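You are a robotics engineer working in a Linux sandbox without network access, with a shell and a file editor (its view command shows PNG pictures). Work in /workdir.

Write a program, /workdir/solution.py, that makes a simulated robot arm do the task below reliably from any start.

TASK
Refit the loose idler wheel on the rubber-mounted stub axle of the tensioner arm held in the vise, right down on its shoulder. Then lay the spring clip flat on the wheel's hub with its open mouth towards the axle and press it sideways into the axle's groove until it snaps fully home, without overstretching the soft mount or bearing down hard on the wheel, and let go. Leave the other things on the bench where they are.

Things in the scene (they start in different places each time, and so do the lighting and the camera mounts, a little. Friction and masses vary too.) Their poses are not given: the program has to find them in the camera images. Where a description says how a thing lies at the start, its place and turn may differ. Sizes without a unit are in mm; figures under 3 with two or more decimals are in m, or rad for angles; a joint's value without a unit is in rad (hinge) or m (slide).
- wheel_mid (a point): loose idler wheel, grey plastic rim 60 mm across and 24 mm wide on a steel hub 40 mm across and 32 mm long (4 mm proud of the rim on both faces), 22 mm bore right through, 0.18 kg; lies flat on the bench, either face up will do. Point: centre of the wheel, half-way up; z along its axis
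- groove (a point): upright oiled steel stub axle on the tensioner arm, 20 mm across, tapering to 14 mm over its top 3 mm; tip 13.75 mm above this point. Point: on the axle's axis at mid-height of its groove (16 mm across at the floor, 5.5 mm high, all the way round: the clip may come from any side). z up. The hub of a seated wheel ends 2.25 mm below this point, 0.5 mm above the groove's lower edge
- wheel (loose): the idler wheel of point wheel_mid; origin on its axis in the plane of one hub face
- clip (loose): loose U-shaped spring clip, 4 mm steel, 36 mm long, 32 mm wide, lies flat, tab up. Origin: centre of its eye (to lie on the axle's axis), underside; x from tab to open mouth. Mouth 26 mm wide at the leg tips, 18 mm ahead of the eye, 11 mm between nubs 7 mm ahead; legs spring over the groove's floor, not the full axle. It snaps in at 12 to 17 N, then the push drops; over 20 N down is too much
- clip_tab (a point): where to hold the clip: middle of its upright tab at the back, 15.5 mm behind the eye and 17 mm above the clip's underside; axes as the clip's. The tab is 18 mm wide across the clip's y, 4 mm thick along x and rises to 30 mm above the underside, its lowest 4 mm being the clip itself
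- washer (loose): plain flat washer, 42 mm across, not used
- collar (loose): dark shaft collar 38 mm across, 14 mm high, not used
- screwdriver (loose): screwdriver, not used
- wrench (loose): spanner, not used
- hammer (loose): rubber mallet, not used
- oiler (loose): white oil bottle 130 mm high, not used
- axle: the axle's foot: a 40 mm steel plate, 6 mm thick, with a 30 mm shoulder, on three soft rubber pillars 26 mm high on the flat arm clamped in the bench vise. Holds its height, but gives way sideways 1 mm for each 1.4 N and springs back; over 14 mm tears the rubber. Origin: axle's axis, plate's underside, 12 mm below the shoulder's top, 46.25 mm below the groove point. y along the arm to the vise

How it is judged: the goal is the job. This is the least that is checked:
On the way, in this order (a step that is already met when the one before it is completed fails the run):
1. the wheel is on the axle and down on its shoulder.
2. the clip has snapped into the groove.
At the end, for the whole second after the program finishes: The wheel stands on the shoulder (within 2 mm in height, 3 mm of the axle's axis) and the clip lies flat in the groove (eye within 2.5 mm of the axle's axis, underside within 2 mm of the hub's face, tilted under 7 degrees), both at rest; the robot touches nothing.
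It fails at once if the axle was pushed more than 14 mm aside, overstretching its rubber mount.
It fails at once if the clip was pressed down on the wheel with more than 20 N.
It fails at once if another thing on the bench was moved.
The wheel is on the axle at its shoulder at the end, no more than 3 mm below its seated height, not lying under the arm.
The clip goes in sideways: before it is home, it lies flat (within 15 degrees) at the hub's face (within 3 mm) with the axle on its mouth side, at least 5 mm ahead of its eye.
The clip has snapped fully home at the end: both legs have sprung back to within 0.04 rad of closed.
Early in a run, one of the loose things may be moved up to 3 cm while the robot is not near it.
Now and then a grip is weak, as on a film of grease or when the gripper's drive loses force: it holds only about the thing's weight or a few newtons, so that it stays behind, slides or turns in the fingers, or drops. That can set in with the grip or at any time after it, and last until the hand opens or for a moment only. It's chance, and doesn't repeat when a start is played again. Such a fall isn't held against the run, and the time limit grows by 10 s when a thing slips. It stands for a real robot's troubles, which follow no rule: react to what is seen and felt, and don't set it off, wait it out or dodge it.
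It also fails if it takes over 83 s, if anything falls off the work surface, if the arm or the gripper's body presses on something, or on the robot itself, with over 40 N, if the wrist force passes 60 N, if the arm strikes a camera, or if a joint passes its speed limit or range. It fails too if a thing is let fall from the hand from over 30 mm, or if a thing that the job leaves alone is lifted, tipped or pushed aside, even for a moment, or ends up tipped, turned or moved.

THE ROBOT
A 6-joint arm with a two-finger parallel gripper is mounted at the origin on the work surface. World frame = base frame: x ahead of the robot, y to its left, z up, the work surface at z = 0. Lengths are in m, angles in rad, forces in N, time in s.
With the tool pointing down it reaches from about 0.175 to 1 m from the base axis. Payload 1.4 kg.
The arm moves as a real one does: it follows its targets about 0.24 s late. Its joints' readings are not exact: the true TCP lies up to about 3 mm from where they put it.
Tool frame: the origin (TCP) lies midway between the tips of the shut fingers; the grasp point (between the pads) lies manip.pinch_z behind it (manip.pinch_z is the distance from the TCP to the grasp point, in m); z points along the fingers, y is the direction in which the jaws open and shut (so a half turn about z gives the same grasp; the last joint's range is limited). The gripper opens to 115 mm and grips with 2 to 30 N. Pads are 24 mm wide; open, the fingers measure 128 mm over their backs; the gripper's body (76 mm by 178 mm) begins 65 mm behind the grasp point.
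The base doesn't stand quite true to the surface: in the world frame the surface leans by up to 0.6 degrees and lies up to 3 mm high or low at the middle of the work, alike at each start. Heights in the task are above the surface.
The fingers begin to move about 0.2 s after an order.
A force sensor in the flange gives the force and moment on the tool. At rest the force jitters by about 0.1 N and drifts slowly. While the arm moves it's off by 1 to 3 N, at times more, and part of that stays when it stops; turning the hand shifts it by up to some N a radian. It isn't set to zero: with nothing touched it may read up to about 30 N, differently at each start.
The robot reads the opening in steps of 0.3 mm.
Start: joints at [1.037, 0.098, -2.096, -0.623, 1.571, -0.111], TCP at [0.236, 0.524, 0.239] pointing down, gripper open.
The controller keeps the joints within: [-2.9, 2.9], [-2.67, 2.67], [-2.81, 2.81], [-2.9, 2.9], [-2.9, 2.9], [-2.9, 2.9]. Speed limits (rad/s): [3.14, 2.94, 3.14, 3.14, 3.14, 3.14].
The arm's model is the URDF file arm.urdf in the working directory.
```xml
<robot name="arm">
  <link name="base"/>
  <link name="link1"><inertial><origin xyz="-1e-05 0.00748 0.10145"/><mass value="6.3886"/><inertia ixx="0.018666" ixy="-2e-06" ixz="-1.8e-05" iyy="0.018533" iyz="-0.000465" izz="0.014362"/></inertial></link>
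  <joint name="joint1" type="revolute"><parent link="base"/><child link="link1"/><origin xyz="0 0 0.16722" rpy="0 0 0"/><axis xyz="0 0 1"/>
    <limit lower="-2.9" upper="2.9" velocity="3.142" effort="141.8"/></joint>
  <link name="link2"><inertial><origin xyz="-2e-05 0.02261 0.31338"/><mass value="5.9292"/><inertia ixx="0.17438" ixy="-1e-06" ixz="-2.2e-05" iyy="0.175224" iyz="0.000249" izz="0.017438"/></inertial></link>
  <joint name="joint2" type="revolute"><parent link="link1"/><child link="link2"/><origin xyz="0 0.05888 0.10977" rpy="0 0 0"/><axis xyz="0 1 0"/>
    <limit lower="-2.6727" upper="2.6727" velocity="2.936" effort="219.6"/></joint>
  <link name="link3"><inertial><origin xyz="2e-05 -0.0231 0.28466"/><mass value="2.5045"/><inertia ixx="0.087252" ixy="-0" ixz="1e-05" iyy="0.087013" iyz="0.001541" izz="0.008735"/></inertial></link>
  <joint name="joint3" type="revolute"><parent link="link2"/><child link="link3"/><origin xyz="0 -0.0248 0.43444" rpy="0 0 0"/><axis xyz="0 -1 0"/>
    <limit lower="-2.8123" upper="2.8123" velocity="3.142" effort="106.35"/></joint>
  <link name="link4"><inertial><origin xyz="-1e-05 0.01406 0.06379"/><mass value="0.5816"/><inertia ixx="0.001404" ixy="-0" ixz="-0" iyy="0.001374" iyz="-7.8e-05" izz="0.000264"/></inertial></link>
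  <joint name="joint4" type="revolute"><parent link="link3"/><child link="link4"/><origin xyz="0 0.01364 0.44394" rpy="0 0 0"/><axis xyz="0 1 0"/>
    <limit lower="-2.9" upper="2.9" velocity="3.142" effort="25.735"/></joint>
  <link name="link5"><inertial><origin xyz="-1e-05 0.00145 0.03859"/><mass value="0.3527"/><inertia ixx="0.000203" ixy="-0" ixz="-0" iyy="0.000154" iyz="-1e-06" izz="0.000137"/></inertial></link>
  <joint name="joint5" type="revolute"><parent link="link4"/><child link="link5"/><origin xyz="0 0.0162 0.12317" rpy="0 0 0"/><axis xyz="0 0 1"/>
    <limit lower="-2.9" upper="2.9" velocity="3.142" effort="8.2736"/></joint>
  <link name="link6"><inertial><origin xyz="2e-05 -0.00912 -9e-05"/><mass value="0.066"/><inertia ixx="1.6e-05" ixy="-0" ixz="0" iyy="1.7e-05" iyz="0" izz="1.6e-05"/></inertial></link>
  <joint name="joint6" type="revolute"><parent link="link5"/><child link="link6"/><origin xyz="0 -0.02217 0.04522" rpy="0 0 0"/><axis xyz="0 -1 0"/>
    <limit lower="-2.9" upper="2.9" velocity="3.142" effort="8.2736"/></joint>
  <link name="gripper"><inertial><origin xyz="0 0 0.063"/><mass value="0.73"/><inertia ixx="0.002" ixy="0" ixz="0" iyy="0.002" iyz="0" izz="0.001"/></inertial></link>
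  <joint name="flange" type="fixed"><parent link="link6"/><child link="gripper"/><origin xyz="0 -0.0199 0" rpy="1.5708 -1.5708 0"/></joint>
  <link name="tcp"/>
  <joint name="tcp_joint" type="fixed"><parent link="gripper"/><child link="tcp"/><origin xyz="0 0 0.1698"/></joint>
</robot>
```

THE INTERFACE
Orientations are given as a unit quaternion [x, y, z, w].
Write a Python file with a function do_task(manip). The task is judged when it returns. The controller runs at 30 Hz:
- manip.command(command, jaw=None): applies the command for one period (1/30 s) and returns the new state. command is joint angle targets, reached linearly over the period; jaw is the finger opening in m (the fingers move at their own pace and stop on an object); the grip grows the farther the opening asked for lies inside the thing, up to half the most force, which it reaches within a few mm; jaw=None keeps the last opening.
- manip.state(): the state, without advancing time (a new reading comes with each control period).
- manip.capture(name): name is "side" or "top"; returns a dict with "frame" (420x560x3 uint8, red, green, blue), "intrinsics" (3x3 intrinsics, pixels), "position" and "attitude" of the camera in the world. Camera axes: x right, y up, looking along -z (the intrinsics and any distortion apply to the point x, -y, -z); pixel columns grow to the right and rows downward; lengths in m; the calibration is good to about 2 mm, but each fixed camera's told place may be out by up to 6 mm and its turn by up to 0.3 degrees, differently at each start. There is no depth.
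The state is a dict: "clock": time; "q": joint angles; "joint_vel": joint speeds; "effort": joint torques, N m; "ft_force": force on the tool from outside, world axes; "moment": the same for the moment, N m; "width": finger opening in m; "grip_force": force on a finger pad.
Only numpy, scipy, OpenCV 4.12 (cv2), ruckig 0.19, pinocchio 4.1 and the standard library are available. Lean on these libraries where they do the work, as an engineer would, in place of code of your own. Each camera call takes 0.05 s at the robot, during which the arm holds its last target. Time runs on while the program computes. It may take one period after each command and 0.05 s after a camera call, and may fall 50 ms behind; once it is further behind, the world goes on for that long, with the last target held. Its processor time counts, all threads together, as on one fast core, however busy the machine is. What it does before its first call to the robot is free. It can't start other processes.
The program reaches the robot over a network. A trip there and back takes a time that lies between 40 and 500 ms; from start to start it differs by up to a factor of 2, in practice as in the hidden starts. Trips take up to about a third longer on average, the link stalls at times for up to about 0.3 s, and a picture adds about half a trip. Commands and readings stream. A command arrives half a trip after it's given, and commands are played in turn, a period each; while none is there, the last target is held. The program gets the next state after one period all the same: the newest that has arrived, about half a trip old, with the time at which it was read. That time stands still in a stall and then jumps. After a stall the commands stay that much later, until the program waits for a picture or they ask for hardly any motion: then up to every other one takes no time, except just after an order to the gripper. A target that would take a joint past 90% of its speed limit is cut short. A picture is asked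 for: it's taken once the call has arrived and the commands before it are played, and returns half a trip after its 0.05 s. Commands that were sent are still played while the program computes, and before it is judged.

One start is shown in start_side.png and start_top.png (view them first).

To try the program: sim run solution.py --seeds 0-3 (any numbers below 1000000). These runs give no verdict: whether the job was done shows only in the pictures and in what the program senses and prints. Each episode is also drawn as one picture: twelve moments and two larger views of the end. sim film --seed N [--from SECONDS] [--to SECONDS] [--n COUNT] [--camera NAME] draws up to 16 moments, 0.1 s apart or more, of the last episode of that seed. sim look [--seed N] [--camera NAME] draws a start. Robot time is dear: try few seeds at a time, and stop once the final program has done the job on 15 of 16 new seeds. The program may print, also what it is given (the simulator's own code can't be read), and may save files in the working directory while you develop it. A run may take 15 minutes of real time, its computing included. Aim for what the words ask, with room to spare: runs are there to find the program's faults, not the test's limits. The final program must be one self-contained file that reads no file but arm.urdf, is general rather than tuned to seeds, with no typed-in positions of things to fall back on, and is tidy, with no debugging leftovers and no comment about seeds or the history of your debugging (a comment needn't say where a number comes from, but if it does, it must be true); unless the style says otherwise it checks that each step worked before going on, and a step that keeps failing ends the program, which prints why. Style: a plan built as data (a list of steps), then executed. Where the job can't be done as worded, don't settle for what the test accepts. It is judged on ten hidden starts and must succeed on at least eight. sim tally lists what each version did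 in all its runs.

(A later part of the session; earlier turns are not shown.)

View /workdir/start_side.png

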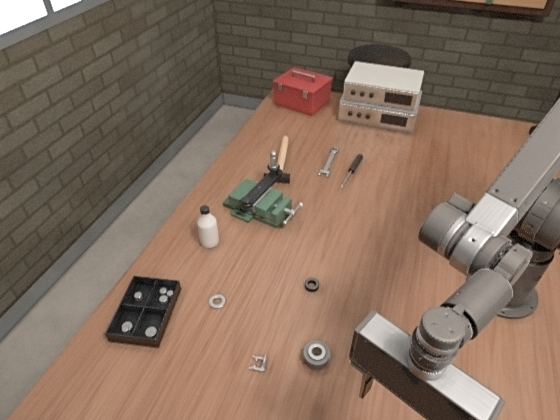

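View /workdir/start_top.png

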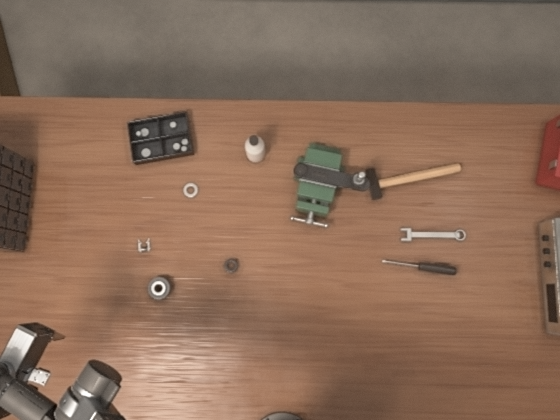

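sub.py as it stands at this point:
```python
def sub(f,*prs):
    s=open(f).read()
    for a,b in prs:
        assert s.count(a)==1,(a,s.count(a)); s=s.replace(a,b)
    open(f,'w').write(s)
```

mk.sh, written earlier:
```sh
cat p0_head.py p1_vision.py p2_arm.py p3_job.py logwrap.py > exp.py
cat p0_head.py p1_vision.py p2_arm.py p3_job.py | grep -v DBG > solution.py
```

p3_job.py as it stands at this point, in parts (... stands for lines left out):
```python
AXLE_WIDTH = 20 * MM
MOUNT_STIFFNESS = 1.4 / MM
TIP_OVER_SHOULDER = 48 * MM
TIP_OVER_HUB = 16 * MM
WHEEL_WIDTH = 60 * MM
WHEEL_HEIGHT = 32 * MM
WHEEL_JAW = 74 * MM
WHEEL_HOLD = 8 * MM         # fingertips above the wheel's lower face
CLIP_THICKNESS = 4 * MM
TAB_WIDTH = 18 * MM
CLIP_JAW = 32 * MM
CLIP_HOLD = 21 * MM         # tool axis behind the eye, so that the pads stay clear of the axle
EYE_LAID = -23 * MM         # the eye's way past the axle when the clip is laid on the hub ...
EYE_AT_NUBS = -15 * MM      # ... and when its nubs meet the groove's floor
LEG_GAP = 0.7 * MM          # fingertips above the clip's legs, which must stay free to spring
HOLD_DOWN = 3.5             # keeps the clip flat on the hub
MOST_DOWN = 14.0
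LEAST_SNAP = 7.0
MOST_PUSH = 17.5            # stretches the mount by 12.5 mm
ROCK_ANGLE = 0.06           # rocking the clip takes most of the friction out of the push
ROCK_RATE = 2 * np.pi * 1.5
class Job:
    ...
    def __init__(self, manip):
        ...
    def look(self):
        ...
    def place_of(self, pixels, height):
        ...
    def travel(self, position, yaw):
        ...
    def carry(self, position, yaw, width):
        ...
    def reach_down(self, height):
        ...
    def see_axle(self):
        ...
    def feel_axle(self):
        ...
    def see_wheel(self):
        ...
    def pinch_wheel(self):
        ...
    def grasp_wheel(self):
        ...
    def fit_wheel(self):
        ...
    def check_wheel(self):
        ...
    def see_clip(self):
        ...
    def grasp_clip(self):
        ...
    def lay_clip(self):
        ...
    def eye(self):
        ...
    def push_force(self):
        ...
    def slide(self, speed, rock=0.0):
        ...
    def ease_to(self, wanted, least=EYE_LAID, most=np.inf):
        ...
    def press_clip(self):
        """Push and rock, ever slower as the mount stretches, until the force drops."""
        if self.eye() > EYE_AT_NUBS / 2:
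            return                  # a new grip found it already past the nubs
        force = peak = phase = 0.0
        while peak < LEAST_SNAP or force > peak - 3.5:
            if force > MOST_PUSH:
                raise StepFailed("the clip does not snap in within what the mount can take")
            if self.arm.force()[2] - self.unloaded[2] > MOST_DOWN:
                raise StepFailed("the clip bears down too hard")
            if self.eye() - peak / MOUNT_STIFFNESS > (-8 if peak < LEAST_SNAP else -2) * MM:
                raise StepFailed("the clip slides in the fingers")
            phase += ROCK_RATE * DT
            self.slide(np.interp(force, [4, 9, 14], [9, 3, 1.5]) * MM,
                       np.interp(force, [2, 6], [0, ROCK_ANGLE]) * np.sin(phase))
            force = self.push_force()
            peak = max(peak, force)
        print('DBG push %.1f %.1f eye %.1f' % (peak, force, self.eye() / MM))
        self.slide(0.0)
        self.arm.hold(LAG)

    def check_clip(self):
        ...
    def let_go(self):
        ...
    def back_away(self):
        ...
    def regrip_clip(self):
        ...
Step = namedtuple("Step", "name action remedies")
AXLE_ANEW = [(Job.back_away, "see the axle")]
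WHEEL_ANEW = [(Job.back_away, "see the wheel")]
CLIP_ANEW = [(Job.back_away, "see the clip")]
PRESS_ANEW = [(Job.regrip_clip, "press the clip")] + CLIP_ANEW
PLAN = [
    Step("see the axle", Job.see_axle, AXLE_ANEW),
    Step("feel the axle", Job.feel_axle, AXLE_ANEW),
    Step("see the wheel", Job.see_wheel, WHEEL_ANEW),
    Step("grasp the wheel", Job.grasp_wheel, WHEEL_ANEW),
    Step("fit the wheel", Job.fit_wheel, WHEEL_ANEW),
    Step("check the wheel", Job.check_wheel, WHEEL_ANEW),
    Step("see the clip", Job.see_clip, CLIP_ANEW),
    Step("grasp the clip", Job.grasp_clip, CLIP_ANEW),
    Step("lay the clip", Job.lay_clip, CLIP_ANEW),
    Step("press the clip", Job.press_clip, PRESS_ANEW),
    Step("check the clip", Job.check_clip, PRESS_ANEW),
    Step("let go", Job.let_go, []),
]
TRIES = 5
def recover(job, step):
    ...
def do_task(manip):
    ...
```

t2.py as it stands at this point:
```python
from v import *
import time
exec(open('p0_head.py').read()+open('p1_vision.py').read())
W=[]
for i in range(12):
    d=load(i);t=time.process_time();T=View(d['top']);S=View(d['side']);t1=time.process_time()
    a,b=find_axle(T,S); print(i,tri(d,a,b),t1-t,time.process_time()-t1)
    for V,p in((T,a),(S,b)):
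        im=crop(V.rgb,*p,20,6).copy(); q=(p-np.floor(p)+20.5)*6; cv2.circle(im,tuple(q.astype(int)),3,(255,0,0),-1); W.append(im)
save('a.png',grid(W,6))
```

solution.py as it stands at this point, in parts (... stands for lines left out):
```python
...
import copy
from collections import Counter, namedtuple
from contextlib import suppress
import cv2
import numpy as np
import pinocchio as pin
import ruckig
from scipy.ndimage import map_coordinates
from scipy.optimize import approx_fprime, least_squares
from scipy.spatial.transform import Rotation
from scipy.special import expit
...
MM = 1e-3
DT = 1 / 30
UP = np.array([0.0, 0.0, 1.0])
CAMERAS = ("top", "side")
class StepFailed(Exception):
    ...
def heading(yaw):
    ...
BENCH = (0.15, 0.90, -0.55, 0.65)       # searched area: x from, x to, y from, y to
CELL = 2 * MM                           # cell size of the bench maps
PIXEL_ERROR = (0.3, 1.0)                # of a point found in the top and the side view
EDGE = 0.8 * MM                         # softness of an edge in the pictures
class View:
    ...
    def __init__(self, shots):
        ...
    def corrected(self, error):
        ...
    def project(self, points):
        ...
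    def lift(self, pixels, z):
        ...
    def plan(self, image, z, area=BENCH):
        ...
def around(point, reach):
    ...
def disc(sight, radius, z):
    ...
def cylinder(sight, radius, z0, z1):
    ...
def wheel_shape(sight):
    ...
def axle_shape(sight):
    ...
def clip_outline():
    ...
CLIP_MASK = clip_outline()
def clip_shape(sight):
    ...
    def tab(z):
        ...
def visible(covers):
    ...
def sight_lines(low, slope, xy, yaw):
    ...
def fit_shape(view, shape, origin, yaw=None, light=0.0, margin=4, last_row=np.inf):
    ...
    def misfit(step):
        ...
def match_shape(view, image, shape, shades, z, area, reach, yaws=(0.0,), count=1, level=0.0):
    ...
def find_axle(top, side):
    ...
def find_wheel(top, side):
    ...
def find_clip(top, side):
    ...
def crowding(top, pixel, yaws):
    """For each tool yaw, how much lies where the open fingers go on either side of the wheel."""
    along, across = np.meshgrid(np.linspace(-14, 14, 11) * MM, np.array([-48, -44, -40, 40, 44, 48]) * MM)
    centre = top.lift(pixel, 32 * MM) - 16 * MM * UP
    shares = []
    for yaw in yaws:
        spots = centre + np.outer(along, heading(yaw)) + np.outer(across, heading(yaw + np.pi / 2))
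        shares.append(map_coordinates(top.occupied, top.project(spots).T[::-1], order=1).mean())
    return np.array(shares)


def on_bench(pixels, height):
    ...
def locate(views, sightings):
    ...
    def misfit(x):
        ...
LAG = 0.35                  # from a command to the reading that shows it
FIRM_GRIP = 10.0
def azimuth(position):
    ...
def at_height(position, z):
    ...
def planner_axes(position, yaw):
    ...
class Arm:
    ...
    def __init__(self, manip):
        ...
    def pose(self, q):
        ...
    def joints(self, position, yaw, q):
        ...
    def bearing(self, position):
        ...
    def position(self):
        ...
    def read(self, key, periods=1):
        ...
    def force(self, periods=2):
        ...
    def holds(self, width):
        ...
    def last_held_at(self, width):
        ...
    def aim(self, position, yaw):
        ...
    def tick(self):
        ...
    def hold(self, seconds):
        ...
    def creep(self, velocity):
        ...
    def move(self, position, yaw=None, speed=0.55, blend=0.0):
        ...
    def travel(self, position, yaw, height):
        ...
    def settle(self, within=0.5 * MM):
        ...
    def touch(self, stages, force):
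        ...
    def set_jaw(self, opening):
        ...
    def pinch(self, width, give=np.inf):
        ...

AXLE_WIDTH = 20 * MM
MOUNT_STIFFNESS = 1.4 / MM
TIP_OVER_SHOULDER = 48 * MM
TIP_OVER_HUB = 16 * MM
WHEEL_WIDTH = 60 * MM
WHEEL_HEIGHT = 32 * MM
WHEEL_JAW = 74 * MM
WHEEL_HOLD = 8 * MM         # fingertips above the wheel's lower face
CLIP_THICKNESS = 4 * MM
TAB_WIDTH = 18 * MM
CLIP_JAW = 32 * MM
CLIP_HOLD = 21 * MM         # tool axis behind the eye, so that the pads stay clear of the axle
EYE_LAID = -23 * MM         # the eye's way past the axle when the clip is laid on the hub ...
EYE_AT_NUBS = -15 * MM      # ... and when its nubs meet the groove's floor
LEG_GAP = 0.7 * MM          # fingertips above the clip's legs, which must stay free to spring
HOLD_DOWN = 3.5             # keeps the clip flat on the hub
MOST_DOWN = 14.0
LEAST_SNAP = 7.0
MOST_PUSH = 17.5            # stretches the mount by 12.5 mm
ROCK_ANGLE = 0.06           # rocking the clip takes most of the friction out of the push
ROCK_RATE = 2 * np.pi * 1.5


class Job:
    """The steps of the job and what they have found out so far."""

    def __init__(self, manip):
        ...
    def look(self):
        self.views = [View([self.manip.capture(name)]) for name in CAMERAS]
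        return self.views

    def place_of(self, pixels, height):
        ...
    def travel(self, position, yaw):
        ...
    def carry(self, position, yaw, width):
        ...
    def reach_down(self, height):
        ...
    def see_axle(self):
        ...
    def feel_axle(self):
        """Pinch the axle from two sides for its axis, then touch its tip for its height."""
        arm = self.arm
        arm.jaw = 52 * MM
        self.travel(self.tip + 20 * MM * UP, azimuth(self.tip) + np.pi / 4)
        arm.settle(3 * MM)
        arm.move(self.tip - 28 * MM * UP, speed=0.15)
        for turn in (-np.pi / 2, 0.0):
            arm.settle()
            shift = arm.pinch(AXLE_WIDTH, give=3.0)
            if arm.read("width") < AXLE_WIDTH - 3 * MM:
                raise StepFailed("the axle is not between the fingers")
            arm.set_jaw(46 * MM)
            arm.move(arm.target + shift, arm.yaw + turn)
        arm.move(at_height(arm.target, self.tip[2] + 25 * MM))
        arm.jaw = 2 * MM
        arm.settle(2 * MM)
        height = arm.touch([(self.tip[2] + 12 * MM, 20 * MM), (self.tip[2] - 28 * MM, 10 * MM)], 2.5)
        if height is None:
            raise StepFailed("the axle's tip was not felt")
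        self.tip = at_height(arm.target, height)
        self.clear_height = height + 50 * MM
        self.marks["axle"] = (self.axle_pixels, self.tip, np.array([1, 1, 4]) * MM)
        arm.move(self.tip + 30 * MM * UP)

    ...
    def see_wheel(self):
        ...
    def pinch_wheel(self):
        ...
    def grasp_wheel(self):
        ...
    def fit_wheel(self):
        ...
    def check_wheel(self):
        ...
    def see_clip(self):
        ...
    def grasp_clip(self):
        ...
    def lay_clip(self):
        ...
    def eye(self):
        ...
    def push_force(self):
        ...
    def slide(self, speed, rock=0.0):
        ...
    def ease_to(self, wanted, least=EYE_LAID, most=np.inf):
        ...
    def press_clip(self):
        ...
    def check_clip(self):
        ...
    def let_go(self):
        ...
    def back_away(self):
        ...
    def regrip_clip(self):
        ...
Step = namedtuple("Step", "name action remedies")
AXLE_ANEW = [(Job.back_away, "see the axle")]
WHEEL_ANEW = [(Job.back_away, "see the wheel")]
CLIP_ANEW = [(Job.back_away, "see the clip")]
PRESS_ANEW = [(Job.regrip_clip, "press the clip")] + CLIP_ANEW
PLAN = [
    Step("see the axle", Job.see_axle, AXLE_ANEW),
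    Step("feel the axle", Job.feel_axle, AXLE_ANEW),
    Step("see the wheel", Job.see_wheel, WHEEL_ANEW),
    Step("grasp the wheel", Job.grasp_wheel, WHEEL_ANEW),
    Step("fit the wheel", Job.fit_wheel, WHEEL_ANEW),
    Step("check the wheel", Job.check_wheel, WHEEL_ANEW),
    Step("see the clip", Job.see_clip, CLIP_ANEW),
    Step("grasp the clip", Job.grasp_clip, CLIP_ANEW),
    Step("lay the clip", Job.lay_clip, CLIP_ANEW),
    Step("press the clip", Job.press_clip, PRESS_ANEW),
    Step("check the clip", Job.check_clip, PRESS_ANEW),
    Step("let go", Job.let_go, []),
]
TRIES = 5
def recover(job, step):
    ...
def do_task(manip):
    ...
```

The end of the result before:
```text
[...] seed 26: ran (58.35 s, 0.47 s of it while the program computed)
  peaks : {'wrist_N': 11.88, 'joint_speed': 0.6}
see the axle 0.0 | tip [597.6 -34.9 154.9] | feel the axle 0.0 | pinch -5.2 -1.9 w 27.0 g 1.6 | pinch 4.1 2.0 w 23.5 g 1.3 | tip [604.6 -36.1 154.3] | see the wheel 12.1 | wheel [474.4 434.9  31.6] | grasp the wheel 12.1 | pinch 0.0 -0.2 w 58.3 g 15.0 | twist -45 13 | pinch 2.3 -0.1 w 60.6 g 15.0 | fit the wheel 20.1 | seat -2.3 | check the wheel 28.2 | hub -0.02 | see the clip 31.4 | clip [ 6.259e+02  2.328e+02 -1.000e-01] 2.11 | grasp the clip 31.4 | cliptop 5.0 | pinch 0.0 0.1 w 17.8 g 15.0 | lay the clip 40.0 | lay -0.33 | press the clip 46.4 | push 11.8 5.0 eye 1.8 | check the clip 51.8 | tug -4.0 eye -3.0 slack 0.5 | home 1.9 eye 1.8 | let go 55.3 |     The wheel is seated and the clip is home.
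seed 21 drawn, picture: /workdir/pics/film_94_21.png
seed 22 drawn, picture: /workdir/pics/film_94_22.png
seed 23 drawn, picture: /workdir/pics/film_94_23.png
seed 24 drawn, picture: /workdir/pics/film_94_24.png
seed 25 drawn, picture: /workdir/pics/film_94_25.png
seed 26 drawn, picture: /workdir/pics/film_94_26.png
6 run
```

```bash
cd /workdir; python3 - <<'E'
from sub import sub
sub('p3_job.py',("WHEEL_JAW = 74","WHEEL_JAW = 80"),("np.array([1, 1, 4]) * MM","np.array([1.5, 1.5, 4]) * MM"),
("        print('DBG push","        print(f\"The push rose to {peak:.1f} N and dropped.\")\n        print('DBG push"),
("takes most of the friction out of the push","lessens the friction in the push"))
sub('p1_vision.py',("np.array([-48, -44, -40, 40, 44, 48]) * MM","np.outer([-1, 1], [40, 44, 48, 52]) * MM"))
E
sh mk.sh; grep -nE 'DBG|seed|pickle' solution.py; awk 'length>120' solution.py; sed -n '1,/--- job/p' solution.py; sim run solution.py --seeds 1000-1007 | grep -v printed | sed 's/(forces.*limit)//'
```

```text
"""Refit an idler wheel on a soft-mounted stub axle and secure it with a spring clip.

The cameras find the parts to within a centimetre. The fingers then feel where the axle and the
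wheel really are, which also corrects the cameras well enough to pick up the small clip. All
fitting is done by force. PLAN, at the end, lists the steps and what to do when one fails.
"""
import copy
from collections import Counter, namedtuple
from contextlib import suppress

import cv2
import numpy as np
import pinocchio as pin
import ruckig
from scipy.ndimage import map_coordinates
from scipy.optimize import approx_fprime, least_squares
from scipy.spatial.transform import Rotation
from scipy.special import expit

cv2.setNumThreads(1)

MM = 1e-3
DT = 1 / 30
UP = np.array([0.0, 0.0, 1.0])
CAMERAS = ("top", "side")


class StepFailed(Exception):
    """A step did not have the effect it should have."""


def heading(yaw):
    return np.array([np.cos(yaw), np.sin(yaw), 0.0])


# ---------------------------------------------------------------- vision

BENCH = (0.15, 0.90, -0.55, 0.65)       # searched area: x from, x to, y from, y to
CELL = 2 * MM                           # cell size of the bench maps
PIXEL_ERROR = (0.3, 1.0)                # of a point found in the top and the side view
EDGE = 0.8 * MM                         # softness of an edge in the pictures


class View:
    """A picture with its camera's pose."""

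    def __init__(self, shots):
        self.rgb = np.mean([s["frame"] for s in shots], axis=0, dtype=np.float32)
        self.K = np.asarray(shots[0]["intrinsics"])
        self.position = np.asarray(shots[0]["position"])
        self.axes = Rotation.from_quat(shots[0]["attitude"]).as_matrix() * [1, -1, -1]
        red, green, blue = cv2.split(self.rgb)
        total = red + green + blue + 10
        self.light = total / 775
        grey = 1 - 4 * (red - blue) / total         # high on steel, low on wood, lower in shadow
        wood = cv2.medianBlur((np.clip(grey, 0, 0.5) * 255).astype(np.uint8), 51) / np.float32(255)
        self.grey = np.clip(grey, wood, 1)
        self.occupied = np.float32(self.grey > wood + 0.25)
        self.green = np.uint8((2 * green - red - blue) / total > 0.025)

    def corrected(self, error):
        """This view with its camera shifted by error[:3] and turned by error[3:]."""
        view = copy.copy(self)
        view.position = self.position + error[:3]
        view.axes = cv2.Rodrigues(error[3:])[0] @ self.axes
        return view

    def project(self, points):
        seen = (np.asarray(points) - self.position) @ self.axes @ self.K.T
        return seen[..., :2] / seen[..., 2:]

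    def lift(self, pixels, z):
        """The points at height z that are seen at the pixels."""
        back = self.axes @ np.linalg.inv(self.K)
        rays = np.asarray(pixels) @ back[:, :2].T + back[:, 2]
        return self.position + rays * (z - self.position[2]) / rays[..., 2:]

    def plan(self, image, z, area=BENCH):
        """The image as a map of the plane at height z: rows along x, columns along y."""
        x0, x1, y0, y1 = area
        cells = np.column_stack([[0, CELL, 0], [CELL, 0, 0], [x0, y0, z] - self.position])
        size = (round((y1 - y0) / CELL) + 1, round((x1 - x0) / CELL) + 1)
        return cv2.warpPerspective(image, self.K @ self.axes.T @ cells, size,
                                   flags=cv2.INTER_LINEAR | cv2.WARP_INVERSE_MAP,
                                   borderMode=cv2.BORDER_REPLICATE)


def around(point, reach):
    return (point[0] - reach, point[0] + reach, point[1] - reach, point[1] + reach)


# A shape maps sight lines to the cover of its surfaces, the farthest surface first.
# sight(z) gives where the lines cross the height z, in the shape's own frame.

def disc(sight, radius, z):
    return expit((radius - np.linalg.norm(sight(z), axis=-1)) / EDGE)


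def cylinder(sight, radius, z0, z1):
    start, step = sight(z0), sight(z1) - sight(z0)
    share = np.clip(-(start * step).sum(-1) / ((step * step).sum(-1) + 1e-12), 0, 1)
    return expit((radius - np.linalg.norm(start + share[..., None] * step, axis=-1)) / EDGE)


def wheel_shape(sight):
    """Origin: lower hub face."""
    return [cylinder(sight, 30 * MM, 4 * MM, 28 * MM), disc(sight, 30 * MM, 28 * MM),
            disc(sight, 20 * MM, 32 * MM), disc(sight, 11 * MM, 32 * MM)]


def axle_shape(sight):
    """Origin: tip."""
    return [cylinder(sight, 20 * MM, -86 * MM, -54 * MM), cylinder(sight, 15 * MM, -54 * MM, -48 * MM),
            cylinder(sight, 10 * MM, -48 * MM, -3 * MM), cylinder(sight, 9 * MM, -14 * MM, -2 * MM)]


def clip_outline():
    """Soft-edged mask of the clip's flat part: 4 cells a mm, the eye at cell 160."""
    half = np.array([(-17.5, 16), (18, 16), (18, 13), (7, 5.5), (4, 9.5), (-8.5, 9.5)])
    corners = np.vstack([half, half[::-1] * [1, -1]])
    mask = np.zeros((321, 321), np.float32)
    cv2.fillPoly(mask, [np.round(corners[:, ::-1] * 4 + 160).astype(np.int32)], 1.0)
    return cv2.GaussianBlur(mask, (0, 0), 6)


CLIP_MASK = clip_outline()


def clip_shape(sight):
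    """Origin: eye, underside."""
    def tab(z):
        outside = np.abs(sight(z) - [-15.5 * MM, 0]) - [2 * MM, 9 * MM]
        return expit(-outside.max(-1) / EDGE)

    cells = np.moveaxis(sight(3.5 * MM), -1, 0) * 4 / MM + 160
    return [map_coordinates(CLIP_MASK, cells, order=1),
            np.max([tab(z) for z in np.linspace(5 * MM, 29 * MM, 7)], axis=0), tab(30 * MM)]


def visible(covers):
    """How much each surface shows once the nearer ones hide it; the background comes first."""
    shown, free = [], 1.0
    for cover in covers[::-1]:
        shown.append(cover * free)
        free = free * (1 - cover)
    return np.stack([free] + shown[::-1], axis=-1)


def sight_lines(low, slope, xy, yaw):
    turn = np.array([[np.cos(yaw), -np.sin(yaw)], [np.sin(yaw), np.cos(yaw)]])
    low, slope = (low - xy) @ turn, slope @ turn
    return lambda z: low + slope * z


def fit_shape(view, shape, origin, yaw=None, light=0.0, margin=4, last_row=np.inf):
    """Shift (and turn, if yaw is given) a shape until it best explains the picture.

    Each surface takes whichever colour fits. Returns origin, yaw and the share explained."""
    u, v = np.round(view.project(origin)).astype(int)
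    rows, columns = np.mgrid[v - 36:v + 37, u - 36:u + 37]
    pixels = np.dstack([columns, rows])
    low = view.lift(pixels, origin[2])[..., :2]
    slope = view.lift(pixels, origin[2] + 1)[..., :2] - low
    body = np.max(shape(sight_lines(low, slope, origin[:2], yaw or 0.0)), axis=0) > 0.5
    border = cv2.getStructuringElement(cv2.MORPH_ELLIPSE, (2 * margin + 1, 2 * margin + 1))
    used = cv2.dilate(body.astype(np.uint8), border) > 0
    used &= (rows >= 0) & (columns >= 0) & (rows < view.grey.shape[0]) & (columns < view.grey.shape[1])
    if not used[body].all():
        return np.array(origin), yaw, 0.0
    used &= rows <= last_row
    low, slope, at = low[used], slope[used], (rows[used], columns[used])
    seen = np.column_stack([view.grey[at], light * view.light[at]])

    def misfit(step):
        turn = 0.0 if yaw is None else yaw + step[2] / 20
        shown = visible(shape(sight_lines(low, slope, origin[:2] + step[:2] * MM, turn)))
        return (shown @ np.linalg.lstsq(shown, seen, rcond=1e-3)[0] - seen).ravel()

    best = least_squares(misfit, np.zeros(2 if yaw is None else 3), lambda x: approx_fprime(x, misfit, 0.1),
                         bounds=(-6, 6), ftol=1e-3, max_nfev=10)
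    step = best.x
    explained = 1 - 2 * best.cost / ((seen - seen.mean(0)) ** 2).sum()
    return origin + np.append(step[:2] * MM, 0), None if yaw is None else yaw + step[2] / 20, explained


def match_shape(view, image, shape, shades, z, area, reach, yaws=(0.0,), count=1, level=0.0):
    """Best template matches (score, origin, yaw) of a shape standing at height z in the area.

    The match is made in the plane `level` above the shape's origin."""
    x0, x1, y0, y1 = area
    plan = view.plan(image, z + level, (x0 - reach, x1 + reach, y0 - reach, y1 + reach))
    to_camera = view.position - [(x0 + x1) / 2, (y0 + y1) / 2, z]
    slope = to_camera[:2] / to_camera[2]
    n = round(reach / CELL)
    low = np.dstack(np.mgrid[-n:n + 1, -n:n + 1]) * CELL - slope * level
    scores = np.array([cv2.matchTemplate(
        plan, (visible(shape(sight_lines(low, slope, 0.0, yaw))) @ shades).astype(np.float32),
        cv2.TM_CCOEFF_NORMED) for yaw in yaws])
    best, found = scores.max(0), []
    for _ in range(count):
        _, score, _, (column, row) = cv2.minMaxLoc(best)
        found.append((score, np.array([x0 + row * CELL, y0 + column * CELL, z]),
                      yaws[scores[:, row, column].argmax()]))
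        cv2.circle(best, (column, row), n, -1.0, -1)
    return found


def find_axle(top, side):
    """The pixel of the axle's tip in each view."""
    green = cv2.morphologyEx(top.plan(top.green, 50 * MM), cv2.MORPH_OPEN, np.ones((5, 5)))
    count, labels, stats, centres = cv2.connectedComponentsWithStats(
        cv2.morphologyEx(green, cv2.MORPH_CLOSE, np.ones((35, 35))))
    if count < 2:
        raise StepFailed("the vise is not to be seen")
    largest = 1 + stats[1:, cv2.CC_STAT_AREA].argmax()
    vise = np.array([BENCH[0], BENCH[2]]) + centres[largest][::-1] * CELL
    vise_axes = np.linalg.eigh(np.cov(np.nonzero(labels == largest)))[1]

    # From above, the axle is a bright spot with the dark arm all round it, off to the vise's side.
    level, area = 0.1, around(vise, 90 * CELL)
    light, grey = top.plan(top.light, level, area), top.plan(top.grey * (1 - top.green), level, area)
    radius = np.hypot(*np.mgrid[-11:12, -11:12]) * CELL
    spot, ring = radius < 13 * MM, (radius > 17 * MM) & (radius < 22 * MM)
    inside, outside, steel = (cv2.filter2D(image, -1, part / part.sum())
                              for image, part in ((light, spot), (light, ring), (grey, spot | ring)))
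    away = np.abs(np.dstack(np.mgrid[-90:91, -90:91]) @ vise_axes) * CELL
    beside = (away[..., 0] > 0.075) & (away[..., 0] < 0.16) & (away[..., 1] < 0.05)
    _, contrast, _, (column, row) = cv2.minMaxLoc((inside - outside) / (inside + outside) * steel ** 2 * beside)
    pixel = top.project([area[0] + row * CELL, area[2] + column * CELL, level])

    # The side view tells how far along that line of sight it stands.
    found = []
    for z in np.arange(0.11, 0.2, 0.01):
        found += match_shape(side, side.light + 0.3 * side.grey, axle_shape, [0.68, 0.4, 0.6, 0.68, 0.95],
                             z, around(top.lift(pixel, z - 40 * MM), 16 * MM), 90 * MM, level=-35 * MM)
    score, tip, _ = max(found, key=lambda match: match[0])
    if contrast < 0.03 or score < 0.25:
        raise StepFailed("the axle is not to be seen")
    plate_row = side.project(tip - 54 * MM * UP)[1]
    in_side = fit_shape(side, axle_shape, tip, light=1.0, last_row=plate_row + 1)[0]
    in_top = fit_shape(top, lambda sight: axle_shape(sight)[1:],
                       top.lift(pixel, tip[2] - 40 * MM) + 40 * MM * UP, light=10.0, margin=2)[0]
    return [top.project(in_top), side.project(in_side)]


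def find_wheel(top, side):
    """The pixel of the wheel's upper hub face in each view (None where it is hidden)."""
    shades = [0, 0.8, 1, 1, 0.1]
    for score, origin, _ in match_shape(top, top.grey, wheel_shape, shades, 0.0, BENCH, 42 * MM,
                                        count=3, level=28 * MM):
        hub = top.plan(top.grey, 32 * MM, around(origin, 10 * CELL))
        has_bore = hub[8:13, 8:13].mean() < np.median(hub) - 0.15
        if score > 0.72 and has_bore:
            break
    else:
        raise StepFailed("the wheel is not to be seen lying on the bench")
    origin = fit_shape(top, wheel_shape, origin, light=0.5)[0]
    score, other, _ = match_shape(side, side.grey, wheel_shape, shades, 0.0, around(origin, 24 * MM),
                                  46 * MM, level=28 * MM)[0]
    other, _, explained = fit_shape(side, wheel_shape, other, light=0.5)
    return [top.project(origin + 32 * MM * UP),
            side.project(other + 32 * MM * UP) if min(score, explained) > 0.8 else None]


def find_clip(top, side):
    """The pixel of the clip's eye in each view (None where it is hidden), and the clip's yaw."""
    found = []
    for _, origin, yaw in match_shape(top, top.grey, clip_shape, [0, 1, 0.8, 1], 0.0, BENCH, 28 * MM,
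                                      np.radians(np.arange(0, 360, 15)), count=4):
        origin, yaw, from_top = fit_shape(top, clip_shape, origin, yaw)
        other = match_shape(side, side.grey, clip_shape, [0, 1, 0.3, 1], 0.0, around(origin, 24 * MM),
                            36 * MM, [yaw])[0][1]
        other, other_yaw, from_side = fit_shape(side, clip_shape, other, yaw)
        if from_side > 0.55 and from_top + from_side > 1.22 and abs(other_yaw - yaw) < 0.15:
            found.append((from_top + from_side, [top.project(origin), side.project(other)], (yaw + other_yaw) / 2))
        elif from_top > 0.64:
            found.append((from_top + 0.6, [top.project(origin), None], yaw))
    if not found:
        raise StepFailed("the clip is not to be seen lying on the bench")
    return max(found, key=lambda match: match[0])[1:]


def crowding(top, pixel, yaws):
    """For each tool yaw, how much lies where the open fingers go on either side of the wheel."""
    along, across = np.meshgrid(np.linspace(-14, 14, 11) * MM, np.outer([-1, 1], [40, 44, 48, 52]) * MM)
    centre = top.lift(pixel, 32 * MM) - 16 * MM * UP
    shares = []
    for yaw in yaws:
        spots = centre + np.outer(along, heading(yaw)) + np.outer(across, heading(yaw + np.pi / 2))
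        shares.append(map_coordinates(top.occupied, top.project(spots).T[::-1], order=1).mean())
    return np.array(shares)


def on_bench(pixels, height):
    """The sighting of a point that may be anywhere at a height above the bench."""
    return pixels, height * UP, np.array([np.inf, np.inf, 3 * MM])


def locate(views, sightings):
    """Place the sighted points while correcting both cameras' told poses.

    A sighting is (pixel in each view, expected point, uncertainty of that point along x, y, z)."""
    doubt = np.repeat([3 * MM, np.radians(0.15)], 3)

    def misfit(x):
        points = x[12:].reshape(-1, 3) * MM
        terms = [x[:12]] + [(point - expected) / spread for point, (_, expected, spread) in zip(points, sightings)]
        for i, view in enumerate(views):
            view = view.corrected(x[6 * i:6 * i + 6] * doubt)
            terms += [(view.project(point) - pixels[i]) / PIXEL_ERROR[i]
                      for point, (pixels, _, _) in zip(points, sightings) if pixels[i] is not None]
        return np.concatenate(terms)

    start = [views[0].lift(pixels[0], expected[2]) / MM for pixels, expected, _ in sightings]
    return least_squares(misfit, np.concatenate([np.zeros(12), *start]), ftol=1e-4).x[12:].reshape(-1, 3) * MM


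# ---------------------------------------------------------------- arm

LAG = 0.35                  # from a command to the reading that shows it
FIRM_GRIP = 10.0


def azimuth(position):
    return np.arctan2(position[1], position[0])


def at_height(position, z):
    return np.array([position[0], position[1], z])


def planner_axes(position, yaw):
    """Planning the yaw relative to the azimuth bounds the last joint's speed."""
    return np.round([*position, yaw - azimuth(position)], 5).tolist()


class Arm:
    """Moves the downward-pointing tool. Its yaw is the heading of the tool's x axis."""

    def __init__(self, manip):
        self.model = pin.buildModelFromUrdf("arm.urdf")
        self.data = self.model.createData()
        self.tcp = self.model.getFrameId("tcp")
        self.manip = manip
        self.states = [manip.state()]
        self.q = np.array(self.read("q"))
        self.jaw = self.read("width")
        self.motion = ruckig.InputParameter(4)
        self.motion.synchronization = ruckig.Synchronization.Phase
        self.motion.max_acceleration = [1.5] * 3 + [7.0]
        self.motion.max_jerk = [10.0] * 3 + [50.0]
        pose = self.pose(self.q)
        self.aim(pose.translation, azimuth(pose.rotation[:, 0]))

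    def pose(self, q):
        pin.framesForwardKinematics(self.model, self.data, np.asarray(q))
        return self.data.oMf[self.tcp].copy()

    def joints(self, position, yaw, q):
        goal = pin.SE3(pin.rpy.rpyToMatrix(np.pi, 0.0, yaw), np.asarray(position))
        for _ in range(30):
            error = pin.log6(self.pose(q).actInv(goal)).vector
            if np.linalg.norm(error) < 1e-6:
                return q
            jacobian = pin.computeFrameJacobian(self.model, self.data, q, self.tcp)
            step = np.linalg.solve(jacobian.T @ jacobian + 1e-6 * np.eye(6), jacobian.T @ error)
            q = q + step * min(1.0, 0.4 / np.abs(step).max())
        raise StepFailed(f"{np.round(position, 3)} is out of reach")

    def bearing(self, position):
        """The heading of the arm's plane with the tool at the position."""
        turn = azimuth(position)
        return self.joints(position, turn, np.array([turn, *self.q[1:5], 0.0]))[0]

    @property
    def position(self):
        return self.pose(self.read("q")).translation

    def read(self, key, periods=1):
        return np.mean([state[key] for state in self.states[-periods:]], axis=0)

    def force(self, periods=2):
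        return self.read("ft_force", periods)

    def holds(self, width):
        return abs(self.read("width") - width) < 3 * MM and self.jaw < width

    def last_held_at(self, width):
        """Where the tool was when the fingers last stood at the width."""
        return self.pose(next(s["q"] for s in reversed(self.states) if s["width"] > width - 3 * MM)).translation

    def aim(self, position, yaw):
        self.target, self.yaw = np.array(position), yaw
        self.motion.current_position = planner_axes(position, yaw)
        self.motion.current_velocity = self.motion.current_acceleration = [0.0] * 4

    def tick(self):
        """Command the target for one period. True if a new reading came."""
        self.q = self.joints(self.target, self.yaw, self.q)
        state = self.manip.command(self.q, jaw=self.jaw)
        fresh = state["clock"] > self.states[-1]["clock"]
        if fresh:
            self.states.append(state)
        return fresh

    def hold(self, seconds):
        readings = 0
        while readings < round(seconds / DT):
            readings += self.tick()

    def creep(self, velocity):
        """One period of slow motion; it goes no farther until a new reading has come."""
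        self.aim(self.target + velocity * DT, self.yaw)
        self.hold(DT)

    def move(self, position, yaw=None, speed=0.55, blend=0.0):
        """Move in a line; with `blend`, hand over to the next move that far from the end."""
        if np.linalg.norm(self.target - position) < blend:
            return
        yaw = self.yaw if yaw is None else yaw
        self.motion.target_position = planner_axes(position, yaw)
        self.motion.max_velocity = [speed] * 3 + [1.9]
        planner, output, result = ruckig.Ruckig(4, DT), ruckig.OutputParameter(4), ruckig.Result.Working
        while result == ruckig.Result.Working:
            result = planner.update(self.motion, output)
            output.pass_to_input(self.motion)
            self.target = np.array(output.new_position[:3])
            self.yaw = output.new_position[3] + azimuth(self.target)
            self.tick()
            if np.linalg.norm(self.target - position) < blend:
                return
        self.aim(position, yaw)

    def travel(self, position, yaw, height):
        """Go up to the height, across, and down to the position."""
        self.move(at_height(self.target, height), blend=20 * MM)
        self.move(at_height(position, height), yaw, blend=20 * MM)
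        self.move(position, yaw)

    def settle(self, within=0.5 * MM):
        """Wait until the arm has caught up with its target."""
        for _ in range(round(1.5 / DT)):
            self.hold(DT)
            if np.linalg.norm(self.position - self.target) < within and abs(self.read("q") - self.q).max() < 0.01:
                break

    def touch(self, stages, force):
        """Go down through the (height, speed) stages until something pushes back with the force.

        Returns the height at which it did, or None."""
        zero = self.force(4)[2]
        overrun = 0.0
        while overrun < LAG:
            speed = next((speed for height, speed in stages if self.target[2] > height), 0.0)
            overrun += DT * (speed == 0)
            self.creep(-speed * UP)
            if self.force()[2] - zero > force:
                self.aim(at_height(self.target, self.position[2] + 0.2 * MM), self.yaw)
                return self.position[2]
        return None

    def set_jaw(self, opening):
        """Bring the fingers to an opening at which they hold nothing."""
        self.jaw = opening
        for _ in range(round(2 / DT)):
            self.hold(DT)
            if abs(self.read("width") - opening) < 1 * MM:
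                return
        raise StepFailed("the fingers are blocked")

    def pinch(self, width, give=np.inf):
        """Shut the fingers slowly on a thing, stopping early if it pushes aside with `give` newtons.

        Returns its offset from the target along the jaws, told by which finger met it first and when."""
        along, across = heading(self.yaw), heading(self.yaw + np.pi / 2)
        force, moment = self.force(4), self.read("moment", 4)
        offset = None
        for _ in range(round(((self.jaw - width) / (40 * MM) + 1.0) / DT)):
            self.jaw = max(width - 6 * MM, self.jaw - 40 * MM * DT)
            self.hold(DT)
            lean = (self.read("moment") - moment) @ along
            if abs(lean) < 0.04 and self.read("grip_force") < 2:
                offset = None
            elif offset is None:
                offset = np.sign(lean) * max(0.0, self.read("width", 2) - width) / 2
            if self.read("grip_force", 2) > FIRM_GRIP or abs((self.force(1) - force) @ across) > give:
                break
        return across * ((offset or 0.0) + (self.position - self.target) @ across)


# ---------------------------------------------------------------- job
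seed 1000: ran (59.07 s, 0.42 s of it while the program computed)
  peaks : {'wrist_N': 12.07, 'joint_speed': 0.6}
    The push rose to 12.4 N and dropped.
    The wheel is seated and the clip is home.
seed 1001: ran (61.15 s, 0.43 s of it while the program computed)
  peaks : {'wrist_N': 13.04, 'joint_speed': 0.6}
    The push rose to 13.2 N and dropped.
    The wheel is seated and the clip is home.
seed 1002: ran (58.65 s, 0.52 s of it while the program computed)
  peaks : {'wrist_N': 13.21, 'joint_speed': 0.61}
    The push rose to 12.6 N and dropped.
    The wheel is seated and the clip is home.
seed 1003: ran (59.7 s, 0.66 s of it while the program computed)
  peaks : {'wrist_N': 12.15, 'joint_speed': 0.6}
    The push rose to 11.8 N and dropped.
    The wheel is seated and the clip is home.
seed 1004: ran (57.85 s, 0.52 s of it while the program computed)
  peaks : {'wrist_N': 14.0, 'joint_speed': 0.59}
    The push rose to 13.6 N and dropped.
    The wheel is seated and the clip is home.
seed 1005: ran (88.62 s, 0.68 s of it while the program computed)
  peaks : {'wrist_N': 14.87, 'joint_speed': 0.6}
    Could not lay the clip: it slipped out of the fingers when lifted
    Could not lay the clip: the clip does not lie flat on the hub
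    The push rose to 12.8 N and dropped.
    The wheel is seated and the clip is home.
seed 1006: ran (57.69 s, 0.53 s of it while the program computed)
  peaks : {'wrist_N': 14.86, 'joint_speed': 0.61}
    The push rose to 12.5 N and dropped.
    The wheel is seated and the clip is home.
seed 1007: ran (58.14 s, 0.53 s of it while the program computed)
  peaks : {'wrist_N': 16.61, 'joint_speed': 0.6}
    The push rose to 12.0 N and dropped.
    The wheel is seated and the clip is home.
seed 1000 drawn, picture: /workdir/pics/film_102_1000.png
seed 1001 drawn, picture: /workdir/pics/film_102_1001.png
seed 1002 drawn, picture: /workdir/pics/film_102_1002.png
seed 1003 drawn, picture: /workdir/pics/film_102_1003.png
seed 1004 drawn, picture: /workdir/pics/film_102_1004.png
seed 1005 drawn, picture: /workdir/pics/film_102_1005.png
seed 1006 drawn, picture: /workdir/pics/film_102_1006.png
seed 1007 drawn, picture: /workdir/pics/film_102_1007.png
8 run
```

```bash
cd /workdir; python3 - <<'E'
from sub import sub
sub('p1_vision.py',("score < 0.25","score < 0.12"),("def __init__(self, shots):","def __init__(self, shot):"),
("""        self.rgb = np.mean([s["frame"] for s in shots], axis=0, dtype=np.float32)\n""",""),
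('shots[0]["intr','shot["intr'),('shots[0]["pos','shot["pos'),('shots[0]["att','shot["att'),("cv2.split(self.rgb)",'cv2.split(np.float32(shot["frame"]))'))
sub('p3_job.py',("View([self.manip.capture(name)])","View(self.manip.capture(name))"))
sub('p0_head.py',("to within a centimetre","to about a centimetre"))
E
sh mk.sh; for r in 2000-2007 2008-2015; do sim run solution.py --seeds $r | grep -vE 'printed|drawn' | sed 's/(forces.*limit)//'; done
python3 - <<'E'
import cv2,glob,numpy as np
A=[]
for s in range(2000,2016):
    im=cv2.imread(glob.glob(f'pics/film_*_{s}.png')[0])[675:,600:]
    b,g,r=cv2.split(im.astype(int));m=(g-r>12)&(g-b>12);m[:130]=0;m[:,:150]=0
    y,x=[int(np.median(v)) for v in np.nonzero(m)]
    c=cv2.resize(im[y-85:y+5,x-35:x+55],None,fx=4,fy=4,interpolation=2);cv2.putText(c,str(s),(5,20),0,.6,(0,255,255),2);A.append(c)
cv2.imwrite('a.png',np.vstack([np.hstack(A[i:i+4]) for i in range(0,16,4)]))
E
```

View /workdir/a.png

```text
seed 2000: ran (59.08 s, 0.53 s of it while the program computed)
  peaks : {'wrist_N': 12.99, 'joint_speed': 0.61}
    The push rose to 12.5 N and dropped.
    The wheel is seated and the clip is home.
seed 2001: ran (57.34 s, 0.5 s of it while the program computed)
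  peaks : {'wrist_N': 12.25, 'joint_speed': 0.6}
    The push rose to 11.6 N and dropped.
    The wheel is seated and the clip is home.
seed 2002: ran (58.25 s, 0.56 s of it while the program computed)
  peaks : {'wrist_N': 12.51, 'joint_speed': 0.6}
    The push rose to 12.5 N and dropped.
    The wheel is seated and the clip is home.
seed 2003: ran (59.4 s, 0.7 s of it while the program computed)
  peaks : {'wrist_N': 12.44, 'joint_speed': 0.6}
    The push rose to 12.2 N and dropped.
    The wheel is seated and the clip is home.
seed 2004: ran (56.91 s, 0.58 s of it while the program computed)
  peaks : {'wrist_N': 12.51, 'joint_speed': 0.6}
    The push rose to 12.8 N and dropped.
    The wheel is seated and the clip is home.
seed 2005: ran (76.93 s, 0.74 s of it while the program computed)
  peaks : {'wrist_N': 12.65, 'joint_speed': 0.6}
    Could not lay the clip: the clip does not lie flat on the hub
    The push rose to 12.1 N and dropped.
    The wheel is seated and the clip is home.
seed 2006: ran (78.14 s, 0.57 s of it while the program computed)
  peaks : {'wrist_N': 13.01, 'joint_speed': 0.6}
    Could not lay the clip: the clip does not lie flat on the hub
    The push rose to 12.6 N and dropped.
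    The wheel is seated and the clip is home.
seed 2007: ran (57.78 s, 0.72 s of it while the program computed)
  peaks : {'wrist_N': 13.12, 'joint_speed': 0.6}
    The push rose to 11.9 N and dropped.
    The wheel is seated and the clip is home.
8 run
seed 2008: ran (57.39 s, 0.62 s of it while the program computed)
  peaks : {'wrist_N': 13.21, 'joint_speed': 0.6}
    The push rose to 13.0 N and dropped.
    The wheel is seated and the clip is home.
seed 2009: ran (69.1 s, 0.82 s of it while the program computed)
  peaks : {'wrist_N': 12.92, 'joint_speed': 0.61}
    Could not lay the clip: it slipped out of the fingers when lifted
    The push rose to 11.8 N and dropped.
    The wheel is seated and the clip is home.
seed 2010: ran (72.83 s, 0.68 s of it while the program computed)
  peaks : {'wrist_N': 16.05, 'joint_speed': 0.6}
    Could not lay the clip: it slipped out of the fingers when lifted
    The push rose to 14.9 N and dropped.
    The wheel is seated and the clip is home.
seed 2011: ran (80.29 s, 0.66 s of it while the program computed)
  peaks : {'wrist_N': 12.04, 'joint_speed': 0.6}
    Could not lay the clip: the clip does not lie flat on the hub
    The push rose to 11.8 N and dropped.
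    The wheel is seated and the clip is home.
seed 2012: ran (60.44 s, 1.13 s of it while the program computed)
  peaks : {'wrist_N': 12.99, 'joint_speed': 0.6}
    Could not grasp the clip: a finger came down on something
    Could not grasp the clip: a finger came down on something
    Could not grasp the clip: a finger came down on something
    Could not grasp the clip: a finger came down on something
    Could not grasp the clip: a finger came down on something
    Giving up, the job is not done: a finger came down on something
seed 2013: ran (57.03 s, 0.56 s of it while the program computed)
  peaks : {'wrist_N': 13.09, 'joint_speed': 0.6}
    The push rose to 11.6 N and dropped.
    The wheel is seated and the clip is home.
seed 2014: ran (59.03 s, 0.42 s of it while the program computed)
  peaks : {'wrist_N': 13.42, 'joint_speed': 0.6}
    The push rose to 12.8 N and dropped.
    The wheel is seated and the clip is home.
seed 2015: ran (58.2 s, 0.39 s of it while the program computed)
  peaks : {'wrist_N': 12.25, 'joint_speed': 0.6}
    The push rose to 11.3 N and dropped.
    The wheel is seated and the clip is home.
8 run
numpy/_core/fromnumeric.py:3860: RuntimeWarning: Mean of empty slice.
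  return _methods._mean(a, axis=axis, dtype=dtype,
numpy/_core/_methods.py:144: RuntimeWarning: invalid value encountered in scalar divide
  ret = ret.dtype.type(ret / rcount)
Traceback (most recent call last):
  File "<stdin>", line 6, in <module>
ValueError: cannot convert float NaN to integer
```

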